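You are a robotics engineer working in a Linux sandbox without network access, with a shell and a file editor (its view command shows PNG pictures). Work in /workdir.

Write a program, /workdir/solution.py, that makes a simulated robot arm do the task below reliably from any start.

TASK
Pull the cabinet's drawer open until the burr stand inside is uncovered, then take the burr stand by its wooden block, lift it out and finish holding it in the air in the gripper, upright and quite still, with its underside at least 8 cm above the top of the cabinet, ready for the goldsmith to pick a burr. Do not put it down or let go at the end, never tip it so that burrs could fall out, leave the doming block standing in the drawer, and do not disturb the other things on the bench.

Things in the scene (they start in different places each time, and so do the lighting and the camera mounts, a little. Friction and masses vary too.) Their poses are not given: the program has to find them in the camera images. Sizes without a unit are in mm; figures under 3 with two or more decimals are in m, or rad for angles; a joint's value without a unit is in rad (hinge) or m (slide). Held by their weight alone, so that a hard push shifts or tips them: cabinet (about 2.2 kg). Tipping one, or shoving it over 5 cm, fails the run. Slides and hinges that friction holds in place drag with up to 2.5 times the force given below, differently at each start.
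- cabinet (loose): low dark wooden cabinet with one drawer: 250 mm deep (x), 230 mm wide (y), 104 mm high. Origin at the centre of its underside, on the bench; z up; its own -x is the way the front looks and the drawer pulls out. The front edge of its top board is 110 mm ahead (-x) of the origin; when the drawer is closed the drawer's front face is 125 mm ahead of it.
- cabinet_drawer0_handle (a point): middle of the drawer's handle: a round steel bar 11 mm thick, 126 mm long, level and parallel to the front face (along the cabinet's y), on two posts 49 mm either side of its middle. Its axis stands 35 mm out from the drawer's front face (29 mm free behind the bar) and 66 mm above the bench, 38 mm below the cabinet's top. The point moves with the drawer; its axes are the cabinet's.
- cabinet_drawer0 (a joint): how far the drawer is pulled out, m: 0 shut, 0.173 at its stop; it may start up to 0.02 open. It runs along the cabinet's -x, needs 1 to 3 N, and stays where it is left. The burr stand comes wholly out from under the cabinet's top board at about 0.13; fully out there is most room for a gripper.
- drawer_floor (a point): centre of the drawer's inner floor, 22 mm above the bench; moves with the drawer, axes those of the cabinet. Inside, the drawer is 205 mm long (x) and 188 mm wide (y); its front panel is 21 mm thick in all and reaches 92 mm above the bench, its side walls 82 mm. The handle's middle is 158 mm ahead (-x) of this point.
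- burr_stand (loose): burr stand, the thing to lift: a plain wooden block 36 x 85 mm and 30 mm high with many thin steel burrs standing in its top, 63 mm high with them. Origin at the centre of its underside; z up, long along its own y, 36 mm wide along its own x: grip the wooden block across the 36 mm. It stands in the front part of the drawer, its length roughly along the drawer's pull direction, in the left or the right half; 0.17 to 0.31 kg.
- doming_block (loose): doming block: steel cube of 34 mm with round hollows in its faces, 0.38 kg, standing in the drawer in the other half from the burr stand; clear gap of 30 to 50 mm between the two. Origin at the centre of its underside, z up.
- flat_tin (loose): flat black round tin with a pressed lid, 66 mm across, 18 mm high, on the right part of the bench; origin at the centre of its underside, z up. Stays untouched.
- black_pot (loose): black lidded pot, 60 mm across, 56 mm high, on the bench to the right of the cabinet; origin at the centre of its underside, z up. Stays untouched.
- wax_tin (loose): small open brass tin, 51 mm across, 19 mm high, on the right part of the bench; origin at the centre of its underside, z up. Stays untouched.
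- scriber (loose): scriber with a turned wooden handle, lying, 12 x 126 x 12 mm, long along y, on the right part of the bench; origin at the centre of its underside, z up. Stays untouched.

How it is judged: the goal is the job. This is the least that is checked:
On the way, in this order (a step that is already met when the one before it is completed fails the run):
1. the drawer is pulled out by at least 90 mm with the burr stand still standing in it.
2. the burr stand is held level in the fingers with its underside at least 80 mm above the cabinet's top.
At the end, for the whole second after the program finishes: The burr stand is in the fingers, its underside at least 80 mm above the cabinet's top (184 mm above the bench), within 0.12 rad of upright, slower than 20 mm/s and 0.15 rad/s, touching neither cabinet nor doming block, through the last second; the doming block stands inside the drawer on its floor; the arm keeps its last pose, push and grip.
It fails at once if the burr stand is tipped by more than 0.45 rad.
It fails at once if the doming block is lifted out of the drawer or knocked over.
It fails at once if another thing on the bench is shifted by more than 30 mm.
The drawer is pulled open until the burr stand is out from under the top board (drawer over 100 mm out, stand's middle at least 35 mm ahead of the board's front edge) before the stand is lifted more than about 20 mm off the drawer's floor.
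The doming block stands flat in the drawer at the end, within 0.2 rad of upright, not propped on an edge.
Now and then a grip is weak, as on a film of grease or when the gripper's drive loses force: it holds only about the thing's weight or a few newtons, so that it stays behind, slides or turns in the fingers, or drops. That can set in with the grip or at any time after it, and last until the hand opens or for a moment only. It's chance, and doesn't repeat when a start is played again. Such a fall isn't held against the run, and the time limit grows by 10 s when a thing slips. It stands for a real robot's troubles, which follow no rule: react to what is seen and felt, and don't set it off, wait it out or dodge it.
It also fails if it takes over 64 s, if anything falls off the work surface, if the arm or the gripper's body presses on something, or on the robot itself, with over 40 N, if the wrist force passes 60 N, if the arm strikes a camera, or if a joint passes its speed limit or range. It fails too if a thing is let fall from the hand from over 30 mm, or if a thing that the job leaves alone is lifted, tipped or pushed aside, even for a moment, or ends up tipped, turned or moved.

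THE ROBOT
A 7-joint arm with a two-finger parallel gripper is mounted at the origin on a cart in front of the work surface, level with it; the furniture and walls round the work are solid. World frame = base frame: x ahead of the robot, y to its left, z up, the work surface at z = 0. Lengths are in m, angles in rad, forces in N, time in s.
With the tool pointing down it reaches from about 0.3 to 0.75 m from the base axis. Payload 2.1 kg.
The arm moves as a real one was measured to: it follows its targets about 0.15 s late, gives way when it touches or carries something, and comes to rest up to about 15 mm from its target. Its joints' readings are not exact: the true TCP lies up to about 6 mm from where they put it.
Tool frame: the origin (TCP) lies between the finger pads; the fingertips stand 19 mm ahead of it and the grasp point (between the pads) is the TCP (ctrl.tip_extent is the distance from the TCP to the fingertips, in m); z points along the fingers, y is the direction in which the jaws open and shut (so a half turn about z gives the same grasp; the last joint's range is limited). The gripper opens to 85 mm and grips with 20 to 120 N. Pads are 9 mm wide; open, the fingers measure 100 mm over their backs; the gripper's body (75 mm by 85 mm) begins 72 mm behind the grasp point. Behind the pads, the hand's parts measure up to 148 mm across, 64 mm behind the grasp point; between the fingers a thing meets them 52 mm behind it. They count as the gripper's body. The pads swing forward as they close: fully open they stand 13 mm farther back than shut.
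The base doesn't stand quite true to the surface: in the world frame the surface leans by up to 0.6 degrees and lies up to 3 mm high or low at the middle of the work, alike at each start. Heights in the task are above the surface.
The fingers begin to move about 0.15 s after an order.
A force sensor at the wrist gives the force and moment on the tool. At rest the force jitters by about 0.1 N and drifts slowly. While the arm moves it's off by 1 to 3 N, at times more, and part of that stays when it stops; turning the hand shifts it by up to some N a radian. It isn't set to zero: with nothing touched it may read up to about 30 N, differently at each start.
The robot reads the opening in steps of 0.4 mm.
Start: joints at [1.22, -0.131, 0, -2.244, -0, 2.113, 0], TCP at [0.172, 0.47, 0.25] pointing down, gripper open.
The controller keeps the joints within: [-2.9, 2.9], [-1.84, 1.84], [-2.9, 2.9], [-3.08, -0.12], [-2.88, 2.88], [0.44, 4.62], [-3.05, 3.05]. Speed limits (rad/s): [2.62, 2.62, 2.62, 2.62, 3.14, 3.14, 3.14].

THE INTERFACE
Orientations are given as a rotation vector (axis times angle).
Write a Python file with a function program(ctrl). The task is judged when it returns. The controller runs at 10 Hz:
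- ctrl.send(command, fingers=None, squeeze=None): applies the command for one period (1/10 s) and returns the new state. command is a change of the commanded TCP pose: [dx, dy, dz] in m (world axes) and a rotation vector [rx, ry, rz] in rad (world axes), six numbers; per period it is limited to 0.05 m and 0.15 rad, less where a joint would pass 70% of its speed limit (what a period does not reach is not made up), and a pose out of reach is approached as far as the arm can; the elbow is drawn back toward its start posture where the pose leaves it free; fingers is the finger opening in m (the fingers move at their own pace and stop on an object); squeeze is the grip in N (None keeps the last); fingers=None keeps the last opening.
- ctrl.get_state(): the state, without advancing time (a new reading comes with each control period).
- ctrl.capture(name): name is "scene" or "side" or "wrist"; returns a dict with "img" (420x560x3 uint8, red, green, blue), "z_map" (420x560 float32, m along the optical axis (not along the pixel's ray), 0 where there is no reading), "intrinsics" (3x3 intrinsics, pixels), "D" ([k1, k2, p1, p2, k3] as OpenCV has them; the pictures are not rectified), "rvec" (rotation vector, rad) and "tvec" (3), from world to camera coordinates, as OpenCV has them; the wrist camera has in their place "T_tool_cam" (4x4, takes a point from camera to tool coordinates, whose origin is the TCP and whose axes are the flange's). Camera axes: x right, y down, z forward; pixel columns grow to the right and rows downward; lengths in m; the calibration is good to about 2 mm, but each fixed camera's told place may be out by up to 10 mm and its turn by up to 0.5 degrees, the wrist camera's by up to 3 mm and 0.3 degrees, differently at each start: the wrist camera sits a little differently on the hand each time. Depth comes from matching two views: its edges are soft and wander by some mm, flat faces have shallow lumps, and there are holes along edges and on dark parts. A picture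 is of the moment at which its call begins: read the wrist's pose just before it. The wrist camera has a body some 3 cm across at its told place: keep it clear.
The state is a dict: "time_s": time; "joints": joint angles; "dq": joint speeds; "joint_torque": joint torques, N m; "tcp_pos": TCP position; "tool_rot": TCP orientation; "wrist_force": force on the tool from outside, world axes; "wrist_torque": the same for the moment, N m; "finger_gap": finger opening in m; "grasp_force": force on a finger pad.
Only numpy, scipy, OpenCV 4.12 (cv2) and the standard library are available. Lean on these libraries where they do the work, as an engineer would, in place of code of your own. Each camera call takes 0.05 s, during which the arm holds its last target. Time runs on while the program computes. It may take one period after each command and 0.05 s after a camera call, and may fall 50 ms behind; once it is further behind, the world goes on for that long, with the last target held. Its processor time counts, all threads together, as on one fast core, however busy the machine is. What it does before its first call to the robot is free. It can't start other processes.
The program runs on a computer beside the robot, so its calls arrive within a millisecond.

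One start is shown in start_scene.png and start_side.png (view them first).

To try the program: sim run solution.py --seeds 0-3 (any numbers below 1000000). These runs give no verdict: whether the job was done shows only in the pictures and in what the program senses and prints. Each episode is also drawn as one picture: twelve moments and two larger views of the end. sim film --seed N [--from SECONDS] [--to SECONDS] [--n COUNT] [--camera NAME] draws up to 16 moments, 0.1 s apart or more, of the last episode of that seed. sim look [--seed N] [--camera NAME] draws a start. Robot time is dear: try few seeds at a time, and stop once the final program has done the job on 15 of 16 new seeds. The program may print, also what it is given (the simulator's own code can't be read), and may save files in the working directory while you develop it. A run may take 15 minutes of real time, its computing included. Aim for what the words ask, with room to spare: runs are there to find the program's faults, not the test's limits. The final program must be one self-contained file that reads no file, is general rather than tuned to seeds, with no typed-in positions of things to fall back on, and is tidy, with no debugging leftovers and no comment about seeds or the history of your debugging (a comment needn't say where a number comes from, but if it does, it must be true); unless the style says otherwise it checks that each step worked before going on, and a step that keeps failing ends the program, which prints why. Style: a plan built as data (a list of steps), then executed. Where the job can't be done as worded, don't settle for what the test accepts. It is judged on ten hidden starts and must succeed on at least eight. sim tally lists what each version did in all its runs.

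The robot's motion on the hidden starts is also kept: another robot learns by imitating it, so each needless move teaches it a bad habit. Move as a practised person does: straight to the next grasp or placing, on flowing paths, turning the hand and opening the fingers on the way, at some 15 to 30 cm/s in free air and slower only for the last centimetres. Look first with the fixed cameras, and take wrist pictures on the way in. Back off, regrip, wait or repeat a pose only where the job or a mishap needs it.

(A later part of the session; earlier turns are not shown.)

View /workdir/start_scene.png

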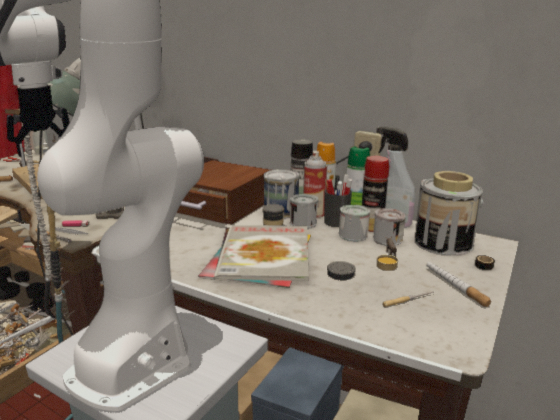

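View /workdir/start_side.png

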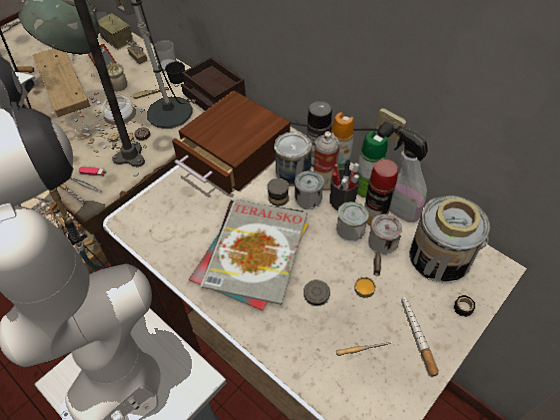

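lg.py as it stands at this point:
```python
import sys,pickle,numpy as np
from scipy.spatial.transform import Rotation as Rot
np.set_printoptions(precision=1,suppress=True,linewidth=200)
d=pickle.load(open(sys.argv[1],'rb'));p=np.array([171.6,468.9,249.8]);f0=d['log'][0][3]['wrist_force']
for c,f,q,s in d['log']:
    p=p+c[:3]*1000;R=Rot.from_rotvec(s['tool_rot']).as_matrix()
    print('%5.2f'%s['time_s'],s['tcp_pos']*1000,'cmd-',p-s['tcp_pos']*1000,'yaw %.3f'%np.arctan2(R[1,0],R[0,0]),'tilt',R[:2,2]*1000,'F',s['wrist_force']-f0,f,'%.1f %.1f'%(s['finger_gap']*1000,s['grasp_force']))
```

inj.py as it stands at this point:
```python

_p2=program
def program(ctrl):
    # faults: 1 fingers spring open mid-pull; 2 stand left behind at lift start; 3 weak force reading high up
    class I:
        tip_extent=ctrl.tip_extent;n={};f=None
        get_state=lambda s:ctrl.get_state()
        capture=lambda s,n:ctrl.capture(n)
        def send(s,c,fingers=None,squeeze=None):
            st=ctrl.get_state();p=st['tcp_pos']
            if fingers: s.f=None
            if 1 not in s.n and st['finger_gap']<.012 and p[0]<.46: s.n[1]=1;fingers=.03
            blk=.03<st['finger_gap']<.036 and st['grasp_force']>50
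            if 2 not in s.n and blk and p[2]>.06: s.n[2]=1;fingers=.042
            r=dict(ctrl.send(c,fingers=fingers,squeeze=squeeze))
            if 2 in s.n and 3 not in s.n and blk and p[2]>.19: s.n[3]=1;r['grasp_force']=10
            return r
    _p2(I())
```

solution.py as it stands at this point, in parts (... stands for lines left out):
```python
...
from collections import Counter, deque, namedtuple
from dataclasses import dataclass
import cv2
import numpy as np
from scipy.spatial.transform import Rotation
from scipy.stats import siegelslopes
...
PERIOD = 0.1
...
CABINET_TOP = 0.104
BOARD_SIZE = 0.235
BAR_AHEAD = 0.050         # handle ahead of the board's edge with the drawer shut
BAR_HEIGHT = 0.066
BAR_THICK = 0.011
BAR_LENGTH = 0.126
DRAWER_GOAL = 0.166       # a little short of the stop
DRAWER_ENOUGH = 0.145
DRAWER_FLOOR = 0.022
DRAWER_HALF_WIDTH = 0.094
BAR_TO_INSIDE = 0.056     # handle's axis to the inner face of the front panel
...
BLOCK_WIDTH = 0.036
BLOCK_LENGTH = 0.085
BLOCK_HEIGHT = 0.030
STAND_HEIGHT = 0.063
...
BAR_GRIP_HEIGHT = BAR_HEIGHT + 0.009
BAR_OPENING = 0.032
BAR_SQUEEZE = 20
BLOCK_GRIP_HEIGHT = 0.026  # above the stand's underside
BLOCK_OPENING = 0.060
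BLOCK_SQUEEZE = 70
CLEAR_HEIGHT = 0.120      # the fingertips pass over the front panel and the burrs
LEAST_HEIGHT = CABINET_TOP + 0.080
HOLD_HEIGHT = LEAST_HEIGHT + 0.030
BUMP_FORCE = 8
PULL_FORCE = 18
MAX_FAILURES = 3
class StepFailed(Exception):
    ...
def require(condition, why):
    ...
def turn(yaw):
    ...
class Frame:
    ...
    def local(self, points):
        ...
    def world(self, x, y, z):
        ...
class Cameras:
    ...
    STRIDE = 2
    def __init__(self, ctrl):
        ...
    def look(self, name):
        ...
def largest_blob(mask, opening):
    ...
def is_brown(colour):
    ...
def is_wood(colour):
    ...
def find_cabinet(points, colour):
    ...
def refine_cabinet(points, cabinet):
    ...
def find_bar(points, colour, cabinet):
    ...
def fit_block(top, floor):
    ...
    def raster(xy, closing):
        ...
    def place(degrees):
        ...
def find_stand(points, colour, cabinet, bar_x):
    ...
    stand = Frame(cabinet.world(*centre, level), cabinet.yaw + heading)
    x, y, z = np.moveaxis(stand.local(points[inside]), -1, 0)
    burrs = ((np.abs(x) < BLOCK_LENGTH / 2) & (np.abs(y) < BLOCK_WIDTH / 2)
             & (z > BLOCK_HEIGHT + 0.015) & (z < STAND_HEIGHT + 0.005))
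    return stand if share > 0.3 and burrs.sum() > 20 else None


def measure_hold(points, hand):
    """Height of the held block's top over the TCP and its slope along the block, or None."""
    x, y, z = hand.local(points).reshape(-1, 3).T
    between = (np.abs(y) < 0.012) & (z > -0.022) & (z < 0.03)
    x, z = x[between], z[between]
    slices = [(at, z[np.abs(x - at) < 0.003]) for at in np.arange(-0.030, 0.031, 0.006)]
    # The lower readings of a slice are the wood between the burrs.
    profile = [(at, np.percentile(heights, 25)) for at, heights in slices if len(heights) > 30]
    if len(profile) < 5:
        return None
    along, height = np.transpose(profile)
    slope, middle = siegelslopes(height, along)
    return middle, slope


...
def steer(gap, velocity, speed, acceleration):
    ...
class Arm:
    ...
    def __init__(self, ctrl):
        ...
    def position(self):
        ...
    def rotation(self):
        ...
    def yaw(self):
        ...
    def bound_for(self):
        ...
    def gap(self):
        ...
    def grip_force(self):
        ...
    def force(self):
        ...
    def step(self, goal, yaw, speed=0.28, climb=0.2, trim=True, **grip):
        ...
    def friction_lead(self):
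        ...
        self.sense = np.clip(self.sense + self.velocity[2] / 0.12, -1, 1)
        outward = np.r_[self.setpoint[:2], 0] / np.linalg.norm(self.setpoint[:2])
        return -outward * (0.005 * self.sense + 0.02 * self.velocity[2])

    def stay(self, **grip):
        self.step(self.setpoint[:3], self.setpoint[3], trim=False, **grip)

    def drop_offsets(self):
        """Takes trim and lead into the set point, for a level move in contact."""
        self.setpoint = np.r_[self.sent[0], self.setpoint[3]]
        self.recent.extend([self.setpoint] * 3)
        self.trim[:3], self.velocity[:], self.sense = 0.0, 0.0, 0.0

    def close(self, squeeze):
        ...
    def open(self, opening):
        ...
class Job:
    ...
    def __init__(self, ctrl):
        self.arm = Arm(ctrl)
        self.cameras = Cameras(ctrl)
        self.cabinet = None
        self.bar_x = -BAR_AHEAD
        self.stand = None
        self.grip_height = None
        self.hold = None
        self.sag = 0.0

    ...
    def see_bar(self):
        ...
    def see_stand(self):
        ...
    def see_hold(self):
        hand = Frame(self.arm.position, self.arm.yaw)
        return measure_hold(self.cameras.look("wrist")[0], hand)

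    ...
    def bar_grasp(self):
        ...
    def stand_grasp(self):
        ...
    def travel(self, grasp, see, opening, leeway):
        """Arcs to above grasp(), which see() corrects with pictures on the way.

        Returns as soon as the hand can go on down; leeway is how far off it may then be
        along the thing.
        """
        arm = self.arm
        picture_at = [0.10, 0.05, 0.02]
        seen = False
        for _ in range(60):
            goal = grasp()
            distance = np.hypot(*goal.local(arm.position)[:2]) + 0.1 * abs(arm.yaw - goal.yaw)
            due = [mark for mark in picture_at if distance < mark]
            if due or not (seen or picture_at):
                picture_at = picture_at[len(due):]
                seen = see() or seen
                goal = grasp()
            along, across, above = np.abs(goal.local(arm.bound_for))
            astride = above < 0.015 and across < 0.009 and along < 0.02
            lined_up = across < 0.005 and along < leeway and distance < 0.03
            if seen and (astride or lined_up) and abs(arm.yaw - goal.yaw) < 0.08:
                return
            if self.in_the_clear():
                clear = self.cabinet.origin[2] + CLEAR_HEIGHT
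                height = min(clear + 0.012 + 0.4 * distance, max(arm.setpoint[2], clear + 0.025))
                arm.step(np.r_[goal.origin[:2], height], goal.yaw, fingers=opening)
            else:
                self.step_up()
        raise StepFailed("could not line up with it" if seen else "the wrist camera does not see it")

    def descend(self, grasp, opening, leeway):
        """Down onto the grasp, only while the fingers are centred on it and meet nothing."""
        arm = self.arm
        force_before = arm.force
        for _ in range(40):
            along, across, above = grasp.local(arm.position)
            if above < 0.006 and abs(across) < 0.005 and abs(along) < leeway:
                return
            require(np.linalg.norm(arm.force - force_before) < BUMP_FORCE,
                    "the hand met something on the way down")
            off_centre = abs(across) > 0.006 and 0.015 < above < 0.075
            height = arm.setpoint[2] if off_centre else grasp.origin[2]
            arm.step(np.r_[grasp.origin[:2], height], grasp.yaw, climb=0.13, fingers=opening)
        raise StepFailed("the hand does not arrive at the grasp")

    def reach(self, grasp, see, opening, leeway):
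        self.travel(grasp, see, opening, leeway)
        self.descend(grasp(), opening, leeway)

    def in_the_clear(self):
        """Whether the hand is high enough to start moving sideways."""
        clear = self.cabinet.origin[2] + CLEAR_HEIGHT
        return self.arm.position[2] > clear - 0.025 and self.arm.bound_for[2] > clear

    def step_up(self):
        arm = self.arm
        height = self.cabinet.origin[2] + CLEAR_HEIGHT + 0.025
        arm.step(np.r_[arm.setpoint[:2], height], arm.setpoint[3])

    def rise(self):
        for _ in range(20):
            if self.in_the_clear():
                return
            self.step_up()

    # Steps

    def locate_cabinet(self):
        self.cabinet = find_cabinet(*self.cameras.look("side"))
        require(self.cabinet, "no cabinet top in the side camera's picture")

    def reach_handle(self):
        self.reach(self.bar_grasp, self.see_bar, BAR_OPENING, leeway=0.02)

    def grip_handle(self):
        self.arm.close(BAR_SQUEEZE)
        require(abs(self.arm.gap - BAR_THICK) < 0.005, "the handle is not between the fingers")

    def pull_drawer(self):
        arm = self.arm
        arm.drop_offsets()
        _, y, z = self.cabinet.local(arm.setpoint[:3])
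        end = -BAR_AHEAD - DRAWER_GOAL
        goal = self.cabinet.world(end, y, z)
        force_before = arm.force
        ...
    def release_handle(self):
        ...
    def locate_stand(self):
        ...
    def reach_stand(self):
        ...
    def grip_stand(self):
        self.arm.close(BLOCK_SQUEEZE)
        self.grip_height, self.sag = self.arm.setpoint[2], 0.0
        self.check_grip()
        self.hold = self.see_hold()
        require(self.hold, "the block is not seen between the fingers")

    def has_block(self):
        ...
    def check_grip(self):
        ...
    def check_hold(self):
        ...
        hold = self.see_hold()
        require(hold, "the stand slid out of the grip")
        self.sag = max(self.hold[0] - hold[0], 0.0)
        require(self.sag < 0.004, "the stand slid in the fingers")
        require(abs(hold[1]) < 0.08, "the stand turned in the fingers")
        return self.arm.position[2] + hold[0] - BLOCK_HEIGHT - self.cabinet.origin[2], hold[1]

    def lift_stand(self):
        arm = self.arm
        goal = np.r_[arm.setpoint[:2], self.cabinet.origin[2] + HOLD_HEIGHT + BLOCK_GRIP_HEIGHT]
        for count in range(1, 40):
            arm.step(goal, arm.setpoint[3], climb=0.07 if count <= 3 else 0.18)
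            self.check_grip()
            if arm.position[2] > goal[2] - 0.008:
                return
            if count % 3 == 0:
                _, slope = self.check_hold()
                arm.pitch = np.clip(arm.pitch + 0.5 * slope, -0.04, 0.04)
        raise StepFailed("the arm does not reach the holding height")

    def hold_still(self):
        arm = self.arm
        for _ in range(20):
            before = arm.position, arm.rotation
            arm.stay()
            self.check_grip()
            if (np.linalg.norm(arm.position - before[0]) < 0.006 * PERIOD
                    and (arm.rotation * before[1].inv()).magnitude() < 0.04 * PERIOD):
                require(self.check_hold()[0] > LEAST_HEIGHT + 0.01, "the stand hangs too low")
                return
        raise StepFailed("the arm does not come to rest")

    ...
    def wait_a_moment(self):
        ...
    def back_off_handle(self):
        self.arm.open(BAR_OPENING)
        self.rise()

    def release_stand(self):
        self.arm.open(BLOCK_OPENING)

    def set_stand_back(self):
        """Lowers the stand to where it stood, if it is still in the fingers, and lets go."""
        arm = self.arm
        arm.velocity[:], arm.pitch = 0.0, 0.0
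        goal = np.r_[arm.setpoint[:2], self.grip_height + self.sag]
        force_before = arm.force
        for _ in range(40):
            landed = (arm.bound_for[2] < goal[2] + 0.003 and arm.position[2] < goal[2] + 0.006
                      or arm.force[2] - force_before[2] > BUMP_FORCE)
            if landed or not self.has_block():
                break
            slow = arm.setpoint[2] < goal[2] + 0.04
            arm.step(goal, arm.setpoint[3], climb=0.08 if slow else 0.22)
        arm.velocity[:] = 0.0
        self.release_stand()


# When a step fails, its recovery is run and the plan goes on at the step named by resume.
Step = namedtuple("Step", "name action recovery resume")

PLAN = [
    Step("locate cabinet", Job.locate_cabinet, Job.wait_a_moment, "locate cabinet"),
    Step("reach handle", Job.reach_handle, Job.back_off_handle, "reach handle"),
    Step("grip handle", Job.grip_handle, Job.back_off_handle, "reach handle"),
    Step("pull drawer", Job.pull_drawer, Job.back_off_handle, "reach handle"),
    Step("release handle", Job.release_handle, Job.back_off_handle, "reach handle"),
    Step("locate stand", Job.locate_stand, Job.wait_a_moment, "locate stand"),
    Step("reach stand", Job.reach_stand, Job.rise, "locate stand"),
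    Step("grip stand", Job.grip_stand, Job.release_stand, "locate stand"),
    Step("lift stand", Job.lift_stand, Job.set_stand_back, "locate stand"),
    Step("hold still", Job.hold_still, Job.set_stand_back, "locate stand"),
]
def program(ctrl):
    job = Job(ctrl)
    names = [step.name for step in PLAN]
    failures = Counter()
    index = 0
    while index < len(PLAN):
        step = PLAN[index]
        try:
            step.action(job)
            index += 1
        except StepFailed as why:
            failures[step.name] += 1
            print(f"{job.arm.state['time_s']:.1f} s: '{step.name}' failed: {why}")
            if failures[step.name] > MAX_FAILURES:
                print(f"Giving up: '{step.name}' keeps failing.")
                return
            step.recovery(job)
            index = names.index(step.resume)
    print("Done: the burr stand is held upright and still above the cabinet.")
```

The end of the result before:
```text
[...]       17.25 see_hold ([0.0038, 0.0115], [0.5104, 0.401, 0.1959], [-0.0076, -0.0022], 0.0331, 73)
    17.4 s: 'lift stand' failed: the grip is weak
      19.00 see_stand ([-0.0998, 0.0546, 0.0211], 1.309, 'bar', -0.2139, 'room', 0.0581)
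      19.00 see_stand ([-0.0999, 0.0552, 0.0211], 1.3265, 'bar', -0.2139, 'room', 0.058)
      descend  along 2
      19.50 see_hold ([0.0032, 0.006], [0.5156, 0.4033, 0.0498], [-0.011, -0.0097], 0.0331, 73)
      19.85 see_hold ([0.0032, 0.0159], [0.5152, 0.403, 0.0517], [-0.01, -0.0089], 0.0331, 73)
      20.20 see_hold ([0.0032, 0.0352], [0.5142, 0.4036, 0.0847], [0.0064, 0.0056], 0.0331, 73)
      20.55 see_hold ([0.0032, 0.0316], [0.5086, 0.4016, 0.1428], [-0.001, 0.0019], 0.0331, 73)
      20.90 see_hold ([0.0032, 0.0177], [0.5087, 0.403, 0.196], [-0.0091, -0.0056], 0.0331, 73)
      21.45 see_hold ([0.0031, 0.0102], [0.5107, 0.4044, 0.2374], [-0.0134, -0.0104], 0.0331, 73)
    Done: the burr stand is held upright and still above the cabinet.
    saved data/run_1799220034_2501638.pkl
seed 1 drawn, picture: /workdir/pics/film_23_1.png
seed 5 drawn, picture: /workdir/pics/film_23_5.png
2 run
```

```bash
cd /workdir; sim film --seed 5 --from 10.1 --to 13.8 --n 16 --camera wrist;  python3 lg.py data/run_1799220034_2501638.pkl | awk '($1>3.2&&$1<7.2)||($1>9.6&&$1<14)'; ls pics
```

```text
picture: /workdir/pics/part_1_5.png
 3.25 [557.6 345.2  75.2] cmd- [-18.2   4.2   1.7] yaw 1.503 tilt [-11.8 -12.1] F [ 2.4 -3.6  2.6] None 9.2 22.1
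 3.35 [554.  345.6  75.1] cmd- [-30.6   5.1   1.8] yaw 1.505 tilt [-11.8 -10.8] F [ 3.9 -4.6  4.4] None 9.2 22.2
 3.45 [543.2 347.4  75.1] cmd- [-35.7   4.5   1.8] yaw 1.506 tilt [-14.8  -9. ] F [ 2.8 -5.2  4.3] None 9.2 22.2
 3.55 [526.7 350.6  75.1] cmd- [-35.2   2.7   1.8] yaw 1.506 tilt [-19.6  -7.5] F [ 3.  -5.   3.9] None 9.2 22.3
 3.65 [508.3 353.5  75.1] cmd- [-32.7   1.    1.8] yaw 1.507 tilt [-23.4  -7.5] F [ 1.9 -3.   2.9] None 9.2 22.4
 3.75 [490.4 355.5  75.2] cmd- [-30.8   0.3   1.8] yaw 1.507 tilt [-25.3  -7.8] F [ 2.1 -3.8  3.3] None 9.2 22.4
 3.85 [473.7 357.2  75.2] cmd- [-30.   -0.1   1.8] yaw 1.507 tilt [-25.4  -7. ] F [ 2.  -3.7  2.8] None 9.2 22.4
 3.95 [457.6 358.8  75.2] cmd- [-29.8  -0.4   1.7] yaw 1.506 tilt [-24.9  -6. ] F [ 1.7 -2.6  3.7] None 9.2 22.4
 4.05 [441.6 360.4  75.2] cmd- [-29.6  -0.7   1.7] yaw 1.506 tilt [-24.5  -5.4] F [ 3.  -2.8  4.1] None 9.2 22.4
 4.15 [424.8 362.   74.9] cmd- [-24.2  -1.4   2.1] yaw 1.507 tilt [-25.8  -5.5] F [-0.3 -0.9  0.3] None 15.1 0.0
 4.25 [408.8 363.9  73.5] cmd- [-15.   -2.7   3.5] yaw 1.509 tilt [-26.8  -5.6] F [ 2.6 -1.3  1.8] None 29.1 2.3
 4.35 [399.6 364.6  73.6] cmd- [-9.3 -7.2 10.8] yaw 1.509 tilt [-22.8  -3.3] F [ 1.4  1.1 -0.8] None 30.2 0.9
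 4.45 [394.3 363.7  75.4] cmd- [-6.6 -9.2 24. ] yaw 1.507 tilt [-22.   -1.6] F [ 0.5  1.  -1.6] None 30.2 0.6
 4.55 [394.  363.1  83.5] cmd- [-7.1 -9.5 35.4] yaw 1.504 tilt [-13.5   5.9] F [-0.6 -1.2 -1.4] None 30.2 0.0
 4.65 [394.7 364.2 100.1] cmd- [ -7.  -10.2  33.2] yaw 1.502 tilt [-3.2 16.9] F [ 0.1  0.2 -1.4] None 30.2 0.0
 4.80 [393.5 364.  129.9] cmd- [  0.5 -13.3  10.4] yaw 1.499 tilt [ 3.3 25.8] F [-1.  -0.2  0.6] 0.032 30.2 0.0
 4.90 [393.6 361.5 140. ] cmd- [  3.6 -11.5   0.2] yaw 1.497 tilt [ 4.3 26.9] F [-1.1  0.3  1. ] 0.032 32.0 0.0
 5.00 [396.5 357.4 141.7] cmd- [ 0.7 -7.4 -1.4] yaw 1.489 tilt [ 4.7 25.4] F [-0.6 -0.4 -0.1] 0.032 32.0 0.0
 5.10 [397.9 354.5 140.8] cmd- [ 3.2 -1.5 -8.1] yaw 1.484 tilt [ 3.7 23.7] F [ 0.  -0.2  0. ] 0.032 32.0 0.0
 5.20 [397.4 353.7 138.5] cmd- [  9.1   3.8 -18.7] yaw 1.483 tilt [ 0.5 20.6] F [-0.5 -0.3  1.1] 0.032 32.0 0.0
 5.30 [396.5 352.7 131. ] cmd- [ 11.6   6.  -24.2] yaw 1.483 tilt [-8.4 11.8] F [-0.  -1.2  0.1] 0.032 32.0 0.0
 5.40 [397.9 353.5 118.4] cmd- [ 10.9   5.7 -24.6] yaw 1.483 tilt [-13.3   5.1] F [-0.1 -0.2 -0.2] 0.032 32.0 0.0
 5.50 [399.7 354.4 102.8] cmd- [  9.3   4.9 -19.7] yaw 1.483 tilt [-15.6   0.1] F [-0.3  0.1 -0.1] 0.032 32.0 0.0
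 5.60 [401.  354.8  88.1] cmd- [  7.5   4.  -10.8] yaw 1.483 tilt [-16.8  -3.7] F [ 0.5 -0.2 -1.2] 0.032 32.0 0.0
 5.70 [401.8 355.   78.2] cmd- [ 5.9  3.2 -1.2] yaw 1.482 tilt [-16.8  -5.6] F [ 0.3 -0.6 -1.1] 0.032 32.0 0.0
 5.80 [402.3 355.2  74.6] cmd- [5.3 2.9 2.3] yaw 1.482 tilt [-16.1  -5.7] F [-0.1 -0.5 -0.6] 0.0 32.0 0.0
 5.90 [403.2 356.   75.3] cmd- [4.5 2.1 1.6] yaw 1.482 tilt [-14.5  -4.3] F [-0.3 -0.4  0.1] 0.0 26.1 0.0
 6.00 [403.9 356.8  76.1] cmd- [3.7 1.4 0.8] yaw 1.483 tilt [-13.  -3.] F [-7.  -1.4  1.3] 0.0 11.0 3.2
 6.10 [404.  357.   76.1] cmd- [3.7 1.2 0.8] yaw 1.484 tilt [-12.3  -2.9] F [-1.1 -0.4  0.8] 0.0 9.2 22.3
 6.20 [403.9 357.   76.1] cmd- [-3.   1.7  0.8] yaw 1.484 tilt [-12.3  -2.9] F [-0.5 -1.3  0.6] None 9.2 22.3
 6.30 [403.7 357.1  76. ] cmd- [-9.8  2.1  0.9] yaw 1.485 tilt [-12.4  -3.2] F [ 1.8 -3.   2. ] None 9.2 22.4
 6.40 [401.8 358.   75.8] cmd- [-10.    1.4   1.1] yaw 1.489 tilt [-13.2  -3.7] F [ 2.3 -2.4  3.1] None 9.2 22.6
 6.50 [398.  359.4  75.9] cmd- [-6.2  0.1  1.1] yaw 1.493 tilt [-15.5  -3.6] F [ 2.  -2.3  3.1] None 9.2 22.6
 6.60 [395.2 359.7  76. ] cmd- [-3.4 -0.3  0.9] yaw 1.494 tilt [-17.   -3.7] F [ 1.2 -1.5  1.7] None 9.2 22.6
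 6.70 [394.5 359.8  76. ] cmd- [-2.7 -0.4  0.9] yaw 1.495 tilt [-17.1  -3.5] F [ 1.3 -1.6  2.6] 0.032 9.2 22.6
 6.80 [394.3 359.8  75.8] cmd- [-2.5 -0.3  1.1] yaw 1.495 tilt [-17.4  -3.7] F [ 0.1 -0.7  0.1] 0.032 15.1 0.0
 6.90 [392.1 359.8  74.7] cmd- [-0.3 -0.3  2.2] yaw 1.497 tilt [-20.   -5.3] F [-0.5 -0.2 -0.5] 0.032 29.8 0.0
 7.00 [390.9 360.   74.2] cmd- [-2.6 -3.7 10.2] yaw 1.499 tilt [-21.1  -5.8] F [-0.3 -0.1 -0.5] None 32.0 0.0
 7.10 [391.  360.1  75.7] cmd- [-5.1 -6.3 23.7] yaw 1.499 tilt [-19.5  -4.2] F [-0.2 -0.3 -1.2] None 32.0 0.0
 9.70 [520.4 394.5  50.6] cmd- [ 3.2  2.1 -0.7] yaw 1.345 tilt [-6.9 -8.6] F [ 0.  -0.1 -1.2] 0.0 33.1 73.0
 9.85 [520.4 394.5  50.6] cmd- [-0.5 -0.6  6.3] yaw 1.344 tilt [-7.3 -8.2] F [-0.  -0.2 -0.2] None 33.1 73.1
 9.95 [520.4 394.6  50.7] cmd- [-3.1 -2.6 13.1] yaw 1.345 tilt [-7.3 -7.9] F [ 0.2 -0.3 -2.7] None 33.1 72.9
10.05 [520.8 395.   52.4] cmd- [-6.  -5.  18.5] yaw 1.345 tilt [-5.7 -6.1] F [ 0.1  0.  -3.3] None 33.1 72.9
10.20 [520.9 395.4  60.8] cmd- [-8.6 -7.3 24.6] yaw 1.345 tilt [1.1 0.3] F [ 0.1  0.  -3.4] None 33.1 72.9
10.30 [520.6 395.6  69.7] cmd- [-9.2 -8.3 33.7] yaw 1.346 tilt [6.2 5.3] F [-0.2 -0.2 -4.7] None 33.1 72.9
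10.40 [520.1 395.9  84.7] cmd- [-9.  -8.9 36.7] yaw 1.346 tilt [8.2 8.5] F [-0.7 -0.1 -1.6] None 39.0 0.0
10.50 [520.  396.3 106.4] cmd- [-2.5 -4.7  7.5] yaw 1.347 tilt [12.3 13.1] F [-0.2  0.5  1.2] None 42.0 0.0
10.60 [519.8 396.1 121.4] cmd- [  3.6  -0.3 -22.5] yaw 1.347 tilt [15.1 16.9] F [-0.6 -0.3  3.4] None 42.0 0.0
10.70 [518.7 394.5 116.4] cmd- [  5.9   1.9 -37.3] yaw 1.348 tilt [ 8.4 12.1] F [-0.5 -0.3  2.6] None 42.0 0.0
10.80 [515.5 391.3  96.4] cmd- [  7.9   4.  -29.5] yaw 1.348 tilt [-8.9 -1.7] F [0.7 0.  0.4] None 42.0 0.0
10.90 [514.7 390.1  73. ] cmd- [  8.4   4.9 -14.2] yaw 1.349 tilt [-15.7  -8.3] F [-0.9 -0.1 -1.3] None 42.0 0.0
11.00 [518.  390.4  65.7] cmd- [  5.7   5.1 -14.2] yaw 1.351 tilt [-10.2  -8.3] F [-0.6 -0.2  4.2] None 42.0 2.4
11.10 [517.8 390.7  63.8] cmd- [  5.1   4.5 -13.9] yaw 1.351 tilt [-10.9  -8.5] F [-3.2 -2.6 12.5] None 42.0 6.7
11.20 [517.6 391.   63.8] cmd- [  5.   4. -14.] yaw 1.351 tilt [-11.   -8.2] F [-2.7 -3.2 13.9] 0.06 42.0 7.0
11.30 [517.5 391.   63.7] cmd- [  5.    4.  -13.8] yaw 1.351 tilt [-11.3  -8.2] F [-2.8 -2.4 10.2] 0.06 47.8 5.2
11.40 [518.  390.8  63.3] cmd- [  4.6   4.2 -13.4] yaw 1.352 tilt [-10.1  -8.2] F [-0.7 -4.9 15.8] 0.06 60.0 8.5
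11.60 [523.7 390.7  63.5] cmd- [-4.7  1.9 -6.1] yaw 1.351 tilt [ 2.7 -2.9] F [ 1.7 -0.4  5.2] None 60.0 2.5
11.75 [520.7 391.5  60.6] cmd- [-8.7 -3.2 11.7] yaw 1.354 tilt [-2.3 -4.4] F [ 0.2 -0.9  1. ] None 60.0 1.0
11.85 [519.9 392.5  62.3] cmd- [-9.4 -4.9 30.1] yaw 1.356 tilt [-1.6 -2.5] F [-0.1 -0.5 -1.2] None 60.0 0.0
11.95 [520.5 394.8  73.3] cmd- [-10.2  -7.   39.1] yaw 1.357 tilt [7.2 6. ] F [-0.3 -0.2 -2.1] None 60.0 0.0
12.05 [521.2 396.4  94.8] cmd- [-10.5  -8.4  33.8] yaw 1.358 tilt [14.3 13.1] F [ 0.3  0.5 -0.3] None 60.0 0.0
12.15 [520.2 396.  119.1] cmd- [-9.1 -7.9 20.8] yaw 1.358 tilt [16.9 16.6] F [-0.1 -0.1  1.9] None 60.0 0.0
12.25 [518.2 394.8 137.4] cmd- [ 0.5 -4.9  6.2] yaw 1.358 tilt [16.6 17.5] F [ 0.1 -0.2  1.7] 0.06 60.0 0.0
12.35 [518.1 393.7 145.6] cmd- [ 8.2 -1.8 -3.3] yaw 1.350 tilt [16.5 17.8] F [-0.9 -0.   1.3] 0.06 60.0 0.0
12.45 [521.1 392.5 146.3] cmd- [ 10.8   2.7 -12.7] yaw 1.336 tilt [16.8 17.9] F [-0.2 -0.7  0.3] 0.06 60.0 0.0
12.55 [525.3 392.  141.8] cmd- [ 11.6   7.2 -21.2] yaw 1.329 tilt [15.1 16.1] F [-0.2 -1.   0.5] 0.06 60.0 0.0
12.65 [528.3 393.  131.1] cmd- [  9.9   7.  -23.4] yaw 1.324 tilt [7.4 9.7] F [ 0.4 -0.7  0.5] 0.06 60.0 0.0
12.75 [529.6 393.9 115.9] cmd- [  9.4   6.6 -21.2] yaw 1.320 tilt [-4.8 -0.2] F [ 0.6  0.1 -0.2] 0.06 60.0 0.0
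12.85 [530.7 394.6 100.2] cmd- [  8.7   6.2 -18.6] yaw 1.315 tilt [-11.5  -6. ] F [ 0.6  0.1 -0.3] 0.06 60.0 0.0
12.95 [531.8 395.2  86.4] cmd- [  8.1   5.9 -17.7] yaw 1.312 tilt [-13.5  -8.3] F [ 0.1 -0.2 -0.7] 0.06 60.0 0.0
13.05 [532.3 395.4  74. ] cmd- [  7.6   5.6 -17.2] yaw 1.309 tilt [-14.   -9.3] F [-0.   0.4 -0.4] 0.06 60.0 0.0
13.15 [532.7 395.6  64.5] cmd- [  6.6   5.  -14.4] yaw 1.307 tilt [-14.5 -10.2] F [-0.3  0.5  0.2] 0.06 60.0 0.0
13.25 [532.1 395.6  60. ] cmd- [  6.3   4.3 -11.2] yaw 1.305 tilt [-16.2 -11.3] F [-2.8 -0.2  8.1] 0.06 60.0 4.4
13.35 [531.4 395.7  58.2] cmd- [ 6.9  4.2 -9.4] yaw 1.304 tilt [-17.9 -12.2] F [-2.3 -0.2  7.4] 0.06 60.0 4.0
13.45 [531.4 395.7  58.1] cmd- [ 7.3  4.3 -9.3] yaw 1.303 tilt [-18.1 -12.3] F [-2.5 -1.5  9.4] 0.06 60.0 4.8
13.55 [531.4 395.7  58.1] cmd- [ 3.8  1.6 -1.8] yaw 1.302 tilt [-18.  -12.2] F [-2.8 -1.4  8.6] None 60.0 4.5
13.65 [531.6 395.9  58.6] cmd- [-2.3 -3.2 12.7] yaw 1.302 tilt [-17.4 -11.7] F [-2.3 -2.1  5.6] None 60.0 3.4
13.75 [533.1 396.3  63.5] cmd- [-4.9 -4.5 27.8] yaw 1.300 tilt [-12.   -7.6] F [ 1.2 -1.7  1.7] None 60.0 1.5
13.85 [536.8 397.5  76.8] cmd- [-8.6 -5.8 34.6] yaw 1.298 tilt [2.1 3.4] F [ 0.2 -0.3 -0.7] None 60.0 0.0
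13.95 [538.7 399.1  96.4] cmd- [-10.4  -7.2  31.5] yaw 1.296 tilt [12.9 12.2] F [ 0.7 -0.  -0.4] None 60.0 0.0
a.png
b.png
film_12_0.png
film_12_1.png
film_12_2.png
film_15_3.png
film_15_4.png
film_15_5.png
film_16_6.png
film_17_6.png
film_21_4.png
film_21_7.png
film_21_8.png
film_21_9.png
film_23_1.png
film_23_5.png
film_9_0.png
film_9_1.png
film_9_2.png
part_0_4.png
part_1_5.png
sides.png
top.png
```

View /workdir/pics/part_1_5.png

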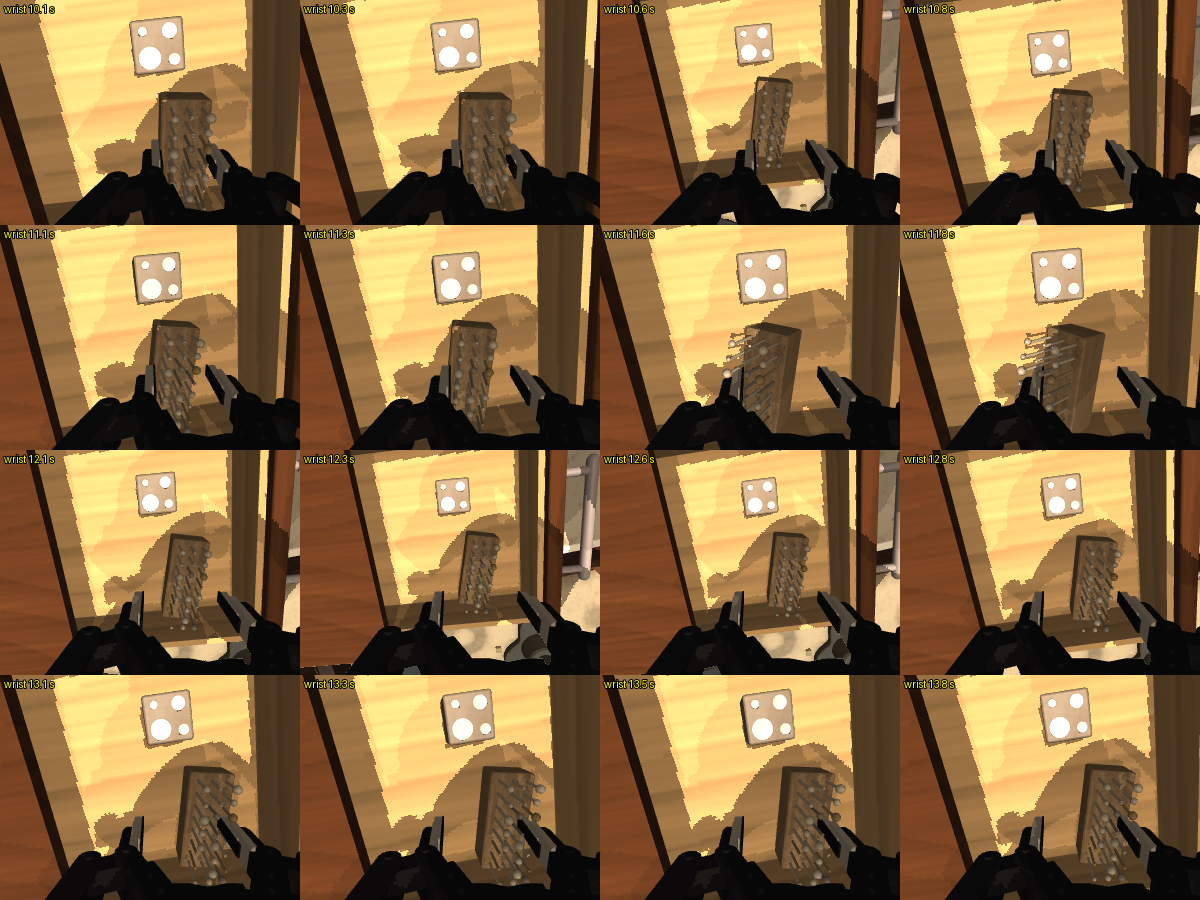

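```bash
cd /workdir; python3 - <<'E'
s=open('solution.py').read()
def rep(a,b):
    global s
    assert a in s,a
    s=s.replace(a,b)
def between(a,b,new):
    global s
    i=s.index(a);j=s.index(b,i);s=s[:i]+new+s[j:]
rep("def measure_hold(points, hand):","def measure_hold(points, colour, hand):")
rep("hand.local(points).reshape(-1, 3).T","hand.local(points[is_wood(colour)]).T")
rep("(z > -0.022) & (z < 0.03)","(z > -0.05) & (z < 0.03)")
rep('measure_hold(self.cameras.look("wrist")[0], hand)','measure_hold(*self.cameras.look("wrist"), hand)')
rep('''"""Height of the held block's top over the TCP and its slope along the block, or None."""''','''"""How the block sits in the hand, or None if it is not there."""''')
rep("    return middle, slope\n","    return Hold(middle, slope, hand.origin[2] + middle - BLOCK_HEIGHT)\n")
rep('''def measure_hold(''','''# The block's top over the TCP, its slope lengthwise, and the world height of its underside.
Hold = namedtuple("Hold", "top slope underside")


def measure_hold(''')
rep('''        self.grip_height = None
        self.hold = None
        self.sag = 0.0
''','''        self.first_hold = None
''')
rep('''    def drop_offsets''','''    def halt(self):
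        """Stops the set point, and stops pressing down."""
        self.velocity[:] = 0.0
        self.setpoint = np.r_[self.setpoint[:2], max(self.setpoint[2], self.position[2]),
                              self.setpoint[3]]

    def drop_offsets''')
between("        arm = self.arm\n        picture_at","        raise StepFailed(\"could not line",'''        arm = self.arm
        picture_at = [0.10, 0.05, 0.02]
        seen = False
        for _ in range(60):
            goal = grasp()
            distance = np.hypot(*goal.local(arm.position)[:2]) + 0.1 * abs(arm.yaw - goal.yaw)
            due = [mark for mark in picture_at if distance < mark]
            if due or not (seen or picture_at):
                picture_at = picture_at[len(due):]
                seen = see() or seen
                goal = grasp()
            along, across, _ = np.abs(goal.local(arm.bound_for))
            if (seen and across < 0.005 and along < leeway and distance < 0.03
                    and abs(arm.yaw - goal.yaw) < 0.08):
                return
            clear = self.cabinet.origin[2] + CLEAR_HEIGHT
            height = min(clear + 0.012 + 0.4 * distance, max(arm.setpoint[2], clear + 0.025))
            arm.step(np.r_[goal.origin[:2], height], goal.yaw, fingers=opening)
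''')
between("    def reach(self","    # Steps",'''    def reach(self, grasp, see, opening, leeway):
        """Takes the open fingers to grasp(); over the top unless they are astride it already."""
        astride = (np.all(np.abs(grasp().local(self.arm.position)) < [0.02, 0.008, 0.015])
                   and abs(self.arm.yaw - grasp().yaw) < 0.15)
        if not astride:
            self.rise()
            self.travel(grasp, see, opening, leeway)
        self.descend(grasp(), opening, leeway)

    def in_the_clear(self):
        """Whether the hand is high enough to start moving sideways."""
        clear = self.cabinet.origin[2] + CLEAR_HEIGHT
        return self.arm.position[2] > clear - 0.025 and self.arm.bound_for[2] > clear

    def rise(self):
        arm = self.arm
        goal = np.r_[arm.setpoint[:2], self.cabinet.origin[2] + CLEAR_HEIGHT + 0.025]
        for _ in range(20):
            if self.in_the_clear():
                return
            arm.step(goal, arm.setpoint[3])

    def check_grip(self):
        require(abs(self.arm.gap - BLOCK_WIDTH) < 0.006, "the block is not between the fingers")
        require(self.arm.grip_force > 0.6 * BLOCK_SQUEEZE, "the grip is weak")

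    def check_hold(self):
        """The stand's hold; fails if it has slid or turned in the fingers."""
        hold = self.see_hold()
        require(hold, "the stand is gone from the fingers")
        require(self.first_hold.top - hold.top < 0.004, "the stand slid in the fingers")
        require(abs(hold.slope) < 0.08, "the stand turned in the fingers")
        return hold

''')
between("        self.grip_height, self.sag =","    def lift_stand",'''        self.check_grip()
        self.first_hold = self.see_hold()
        require(self.first_hold, "the block is not seen between the fingers")

''')
rep('''                _, slope = self.check_hold()
                arm.pitch = np.clip(arm.pitch + 0.5 * slope, -0.04, 0.04)''','''                arm.pitch = np.clip(arm.pitch + 0.5 * self.check_hold().slope, -0.04, 0.04)''')
rep('''                require(self.check_hold()[0] > LEAST_HEIGHT + 0.01, "the stand hangs too low")
''','''                height = self.check_hold().underside - self.cabinet.origin[2]
                require(height > LEAST_HEIGHT + 0.01, "the stand hangs too low")
''')
between("    def set_stand_back","# When a step",'''    def set_stand_back(self):
        """Lowers the stand to the drawer's floor, if it is still in the hand, and lets go."""
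        arm = self.arm
        arm.pitch = 0.0
        force_before = arm.force
        for _ in range(30):
            hold = self.see_hold()
            if hold is None or arm.force[2] - force_before[2] > BUMP_FORCE:
                break
            air = hold.underside - self.first_hold.underside - abs(hold.slope) * BLOCK_LENGTH / 2
            left_behind = self.first_hold.top - hold.top > 0.008
            rising = arm.setpoint[2] > arm.position[2] + 0.003
            if air < 0.003 and (left_behind or not rising):
                break
            goal = np.r_[arm.setpoint[:2], arm.position[2] - max(air, 0.0)]
            arm.step(goal, arm.setpoint[3], climb=0.3 if air > 0.06 else 0.1)
        arm.halt()
        self.release_stand()


''')
rep("            step.recovery(job)\n","            job.arm.halt()\n            step.recovery(job)\n")
open('solution.py','w').write(s)
E
sed -i 's/fingers=.042/fingers=.040/' inj.py
cat solution.py rec.py inj.py > dev2.py; sim run dev2.py --seeds 5,10 | grep -v see_bar
```

```text
seed 5: ran (20.1 s)
  peaks (forces smoothed over 0.04 s; joint_speed as a share of its limit): {'wrist_N': 7.35, 'joint_speed': 0.32}
  printed:
      descend 82:+11 74:+5 61:+0 47:-1 33:-1 20:-1 8:-1 1:-1 along 1
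    4.2 s: 'pull drawer' failed: the handle slipped from the fingers
      descend 63:+8 64:+5 63:+3 61:+4 54:+5 41:+3 25:+1 11:+0 1:-1 along -1
      7.45 see_stand ([-0.0922, 0.0464, 0.0219], 1.4137, 'bar', -0.2139, 'room', 0.0657)
      7.90 see_stand ([-0.0914, 0.0471, 0.022], 1.4137, 'bar', -0.2139, 'room', 0.0665)
      8.15 see_stand ([-0.0923, 0.0471, 0.022], 1.4312, 'bar', -0.2139, 'room', 0.0656)
      descend 96:+11 95:+5 87:+2 72:+1 56:+1 42:+0 29:+0 18:+0 7:+0 0:+0 along -1
      9.70 see_hold ([0.0022, 0.0071, 0.0228], [0.5204, 0.3945, 0.0506], [-0.0069, -0.0086], 0.0331, 73)
      10.05 see_hold ([0.0021, 0.0102, 0.0245], [0.5207, 0.395, 0.0524], [-0.0057, -0.0061], 0.0331, 73)
    10.4 s: 'lift stand' failed: the grip is weak
      10.40 see_hold ([0.0009, 0.0307, 0.0555], [0.52, 0.396, 0.0847], [0.0083, 0.0085], 0.0386, 0)
      10.55 see_hold (None, [0.5192, 0.3961, 0.1166], [0.0129, 0.0144], 0.0401, 0)
      10.90 see_stand ([-0.0892, 0.0492, 0.0216], 1.3265, 'bar', -0.2139, 'room', 0.0687)
      11.05 see_stand ([-0.0897, 0.0484, 0.0216], 1.3439, 'bar', -0.2139, 'room', 0.0682)
      descend 88:+0 86:+1 78:+1 64:+2 48:+1 33:+0 20:-0 9:-1 1:-1 along -1
      12.70 see_hold ([0.0022, 0.0041, 0.0226], [0.524, 0.3949, 0.0505], [-0.0084, -0.0062], 0.0331, 73)
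      13.05 see_hold ([0.0022, 0.0114, 0.0242], [0.5244, 0.3953, 0.052], [-0.0068, -0.0047], 0.0331, 72)
      13.40 see_hold ([0.0021, 0.0244, 0.0564], [0.5234, 0.3966, 0.0842], [0.0067, 0.0093], 0.0331, 72)
      13.75 see_hold ([0.0022, 0.0204, 0.1149], [0.5174, 0.3937, 0.1427], [0.0012, 0.0078], 0.0331, 72)
      14.10 see_hold ([0.0022, 0.0173, 0.1683], [0.5174, 0.3932, 0.1961], [-0.0017, 0.0011], 0.0331, 72)
    14.2 s: 'lift stand' failed: the grip is weak
      14.25 see_hold ([0.0022, 0.0146, 0.1921], [0.5186, 0.3942, 0.2199], [-0.001, 0.0011], 0.0331, 10)
      14.40 see_hold ([0.0022, 0.0094, 0.2037], [0.5186, 0.3936, 0.2315], [-0.0051, -0.005], 0.0331, 72)
      14.55 see_hold ([0.0022, 0.0063, 0.2017], [0.5191, 0.3919, 0.2295], [-0.0081, -0.0073], 0.0331, 72)
      14.70 see_hold ([0.0022, 0.001, 0.1884], [0.5221, 0.3916, 0.2163], [-0.0123, -0.0113], 0.0331, 72)
      14.85 see_hold ([0.0022, -0.0031, 0.1645], [0.5257, 0.3945, 0.1923], [-0.0152, -0.0148], 0.0331, 72)
      15.00 see_hold ([0.0022, -0.0109, 0.1339], [0.5277, 0.3963, 0.1617], [-0.0176, -0.0178], 0.0331, 72)
      15.15 see_hold ([0.0022, -0.0086, 0.1023], [0.5276, 0.3965, 0.1301], [-0.0189, -0.02], 0.0331, 72)
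      15.30 see_hold ([0.0022, -0.0082, 0.0755], [0.5263, 0.3958, 0.1033], [-0.0185, -0.0206], 0.0331, 72)
      15.45 see_hold ([0.0022, -0.0117, 0.0549], [0.5248, 0.395, 0.0827], [-0.0172, -0.0201], 0.0331, 72)
      15.60 see_hold ([0.0022, -0.01, 0.0408], [0.5233, 0.3942, 0.0686], [-0.0158, -0.0194], 0.0331, 72)
      15.75 see_hold ([0.0023, -0.005, 0.032], [0.5222, 0.3936, 0.0598], [-0.0144, -0.0184], 0.0331, 72)
      15.90 see_hold ([0.0023, -0.0028, 0.025], [0.5215, 0.3933, 0.0528], [-0.0136, -0.0179], 0.0331, 72)
      16.35 see_stand ([-0.0921, 0.0479, 0.0211], 1.3265, 'bar', -0.2139, 'room', 0.0658)
      descend  along 1
      16.80 see_hold ([0.0012, 0.0061, 0.0227], [0.5227, 0.3947, 0.0515], [-0.0078, -0.0131], 0.0331, 73)
      17.15 see_hold ([0.0012, 0.0099, 0.0255], [0.5227, 0.3948, 0.0544], [-0.0055, -0.0111], 0.0331, 72)
      17.50 see_hold ([0.0011, 0.0331, 0.0591], [0.5215, 0.395, 0.0879], [0.0107, 0.0037], 0.0331, 72)
      17.85 see_hold ([0.0012, 0.0263, 0.1173], [0.516, 0.3929, 0.1461], [0.0035, 0.0023], 0.0331, 72)
      18.20 see_hold ([0.0013, 0.0156, 0.1705], [0.5167, 0.3938, 0.1993], [-0.0037, -0.004], 0.0331, 72)
      18.75 see_hold ([0.0011, 0.0042, 0.209], [0.5184, 0.3943, 0.2379], [-0.0096, -0.0128], 0.0331, 72)
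    Done: the burr stand is held upright and still above the cabinet.
    saved data/run_1799220177_2501638.pkl
seed 10: ran (20.49 s, 0.09 s of it while the program computed)
  peaks (forces smoothed over 0.04 s; joint_speed as a share of its limit): {'wrist_N': 7.57, 'joint_speed': 0.45}
  printed:
      descend 78:+5 69:-1 56:-3 41:-3 27:-2 14:-1 4:-1 along 0
    4.1 s: 'pull drawer' failed: the handle slipped from the fingers
      descend 64:+10 64:+7 64:+6 64:+6 64:+6 64:+5 62:+4 55:+3 43:+0 27:-2 12:-3 1:-3 along -0
      7.69 see_stand ([-0.086, -0.0321, 0.0219], 1.5708, 'bar', -0.2116, 'room', 0.0696)
      8.14 see_stand ([-0.0857, -0.0343, 0.022], 1.5708, 'bar', -0.2116, 'room', 0.0699)
      8.39 see_stand ([-0.0852, -0.0341, 0.0216], 1.5708, 'bar', -0.2116, 'room', 0.0704)
      descend 97:+14 95:+7 87:+2 73:+2 58:+1 43:+0 30:+0 18:-0 8:-0 0:-0 along -1
      9.94 see_hold ([0.0024, -0.0014, 0.0221], [0.5033, 0.2829, 0.0497], [-0.0037, -0.0182], 0.0331, 73)
      10.29 see_hold ([0.0025, 0.0021, 0.0242], [0.5037, 0.2835, 0.0518], [-0.0019, -0.015], 0.0331, 73)
    10.6 s: 'lift stand' failed: the grip is weak
      10.64 see_hold ([0.0011, 0.0232, 0.0547], [0.5022, 0.2843, 0.0837], [0.0141, 0.0], 0.0386, 0)
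      10.79 see_hold (None, [0.5014, 0.2846, 0.1148], [0.019, 0.0077], 0.0401, 0)
      11.14 see_stand ([-0.0781, -0.0324, 0.0212], 1.4486, 'bar', -0.2116, 'room', 0.0774)
      11.39 see_stand ([-0.0783, -0.0328, 0.0212], 1.4486, 'bar', -0.2116, 'room', 0.0773)
      11.64 see_stand ([-0.0791, -0.0328, 0.0212], 1.4486, 'bar', -0.2116, 'room', 0.0765)
      descend 92:+2 89:+3 80:+3 66:+2 51:+0 36:-0 23:-1 12:-1 3:-1 along -0
      13.09 see_hold ([0.003, 0.0012, 0.0223], [0.5099, 0.285, 0.0493], [-0.0075, -0.0112], 0.0331, 73)
      13.44 see_hold ([0.003, 0.0032, 0.0242], [0.5103, 0.2854, 0.0512], [-0.0055, -0.0089], 0.0331, 73)
      13.79 see_hold ([0.003, 0.0184, 0.0562], [0.5086, 0.286, 0.0833], [0.0112, 0.0047], 0.0331, 73)
      14.14 see_hold ([0.0029, 0.025, 0.1149], [0.5026, 0.285, 0.142], [0.009, 0.0107], 0.0331, 73)
      14.49 see_hold ([0.003, 0.022, 0.1684], [0.5025, 0.285, 0.1954], [0.0071, 0.0051], 0.0331, 73)
    14.6 s: 'lift stand' failed: the grip is weak
      14.64 see_hold ([0.003, 0.0187, 0.1923], [0.504, 0.2856, 0.2193], [0.0082, 0.0048], 0.0331, 10)
      14.79 see_hold ([0.003, 0.011, 0.2042], [0.504, 0.2846, 0.2312], [0.0054, -0.0026], 0.0331, 73)
      14.94 see_hold ([0.003, 0.0062, 0.2025], [0.5054, 0.282, 0.2295], [0.0025, -0.0044], 0.0331, 73)
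      15.09 see_hold ([0.0029, -0.0005, 0.1893], [0.5075, 0.2799, 0.2163], [-0.0077, -0.0111], 0.0331, 73)
      15.24 see_hold ([0.0029, -0.0045, 0.1662], [0.5113, 0.2825, 0.1932], [-0.0131, -0.0157], 0.0331, 73)
      15.39 see_hold ([0.0029, -0.0089, 0.1357], [0.5135, 0.2843, 0.1628], [-0.0168, -0.0194], 0.0331, 73)
      15.54 see_hold ([0.0029, -0.0131, 0.1039], [0.5132, 0.2846, 0.131], [-0.019, -0.022], 0.0331, 73)
      15.69 see_hold ([0.003, -0.0087, 0.077], [0.5119, 0.2842, 0.104], [-0.0187, -0.0229], 0.0331, 73)
      15.84 see_hold ([0.0031, -0.0129, 0.0563], [0.5103, 0.2837, 0.0833], [-0.0171, -0.0228], 0.0331, 73)
      15.99 see_hold ([0.003, -0.0102, 0.042], [0.5089, 0.2833, 0.0689], [-0.0156, -0.0223], 0.0331, 73)
      16.14 see_hold ([0.0031, -0.0063, 0.033], [0.5079, 0.283, 0.0599], [-0.014, -0.0215], 0.0331, 73)
      16.29 see_hold ([0.003, -0.0127, 0.0258], [0.5072, 0.2829, 0.0527], [-0.013, -0.0209], 0.0331, 73)
      16.74 see_stand ([-0.0786, -0.0356, 0.0207], 1.4312, 'bar', -0.2116, 'room', 0.077)
      descend  along 2
      17.19 see_hold ([0.0017, 0.0016, 0.0223], [0.5088, 0.284, 0.0506], [-0.007, -0.0163], 0.0331, 73)
      17.54 see_hold ([0.0017, 0.0072, 0.0258], [0.5089, 0.2845, 0.0541], [-0.0032, -0.0135], 0.0331, 73)
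      17.89 see_hold ([0.0018, 0.0191, 0.0593], [0.5066, 0.2844, 0.0875], [0.0139, -0.0014], 0.0331, 73)
      18.24 see_hold ([0.0018, 0.0238, 0.1178], [0.5018, 0.2834, 0.146], [0.0138, 0.0018], 0.0331, 73)
      18.59 see_hold ([0.0017, 0.0213, 0.1709], [0.5023, 0.285, 0.1993], [0.0088, 0.0008], 0.0331, 73)
      19.14 see_hold ([0.0018, 0.0103, 0.2092], [0.5043, 0.2849, 0.2374], [0.003, -0.0093], 0.0331, 73)
    Done: the burr stand is held upright and still above the cabinet.
    saved data/run_1799220169_3770177.pkl
seed 5 drawn, picture: /workdir/pics/film_25_5.png
seed 10 drawn, picture: /workdir/pics/film_25_10.png
2 run
```

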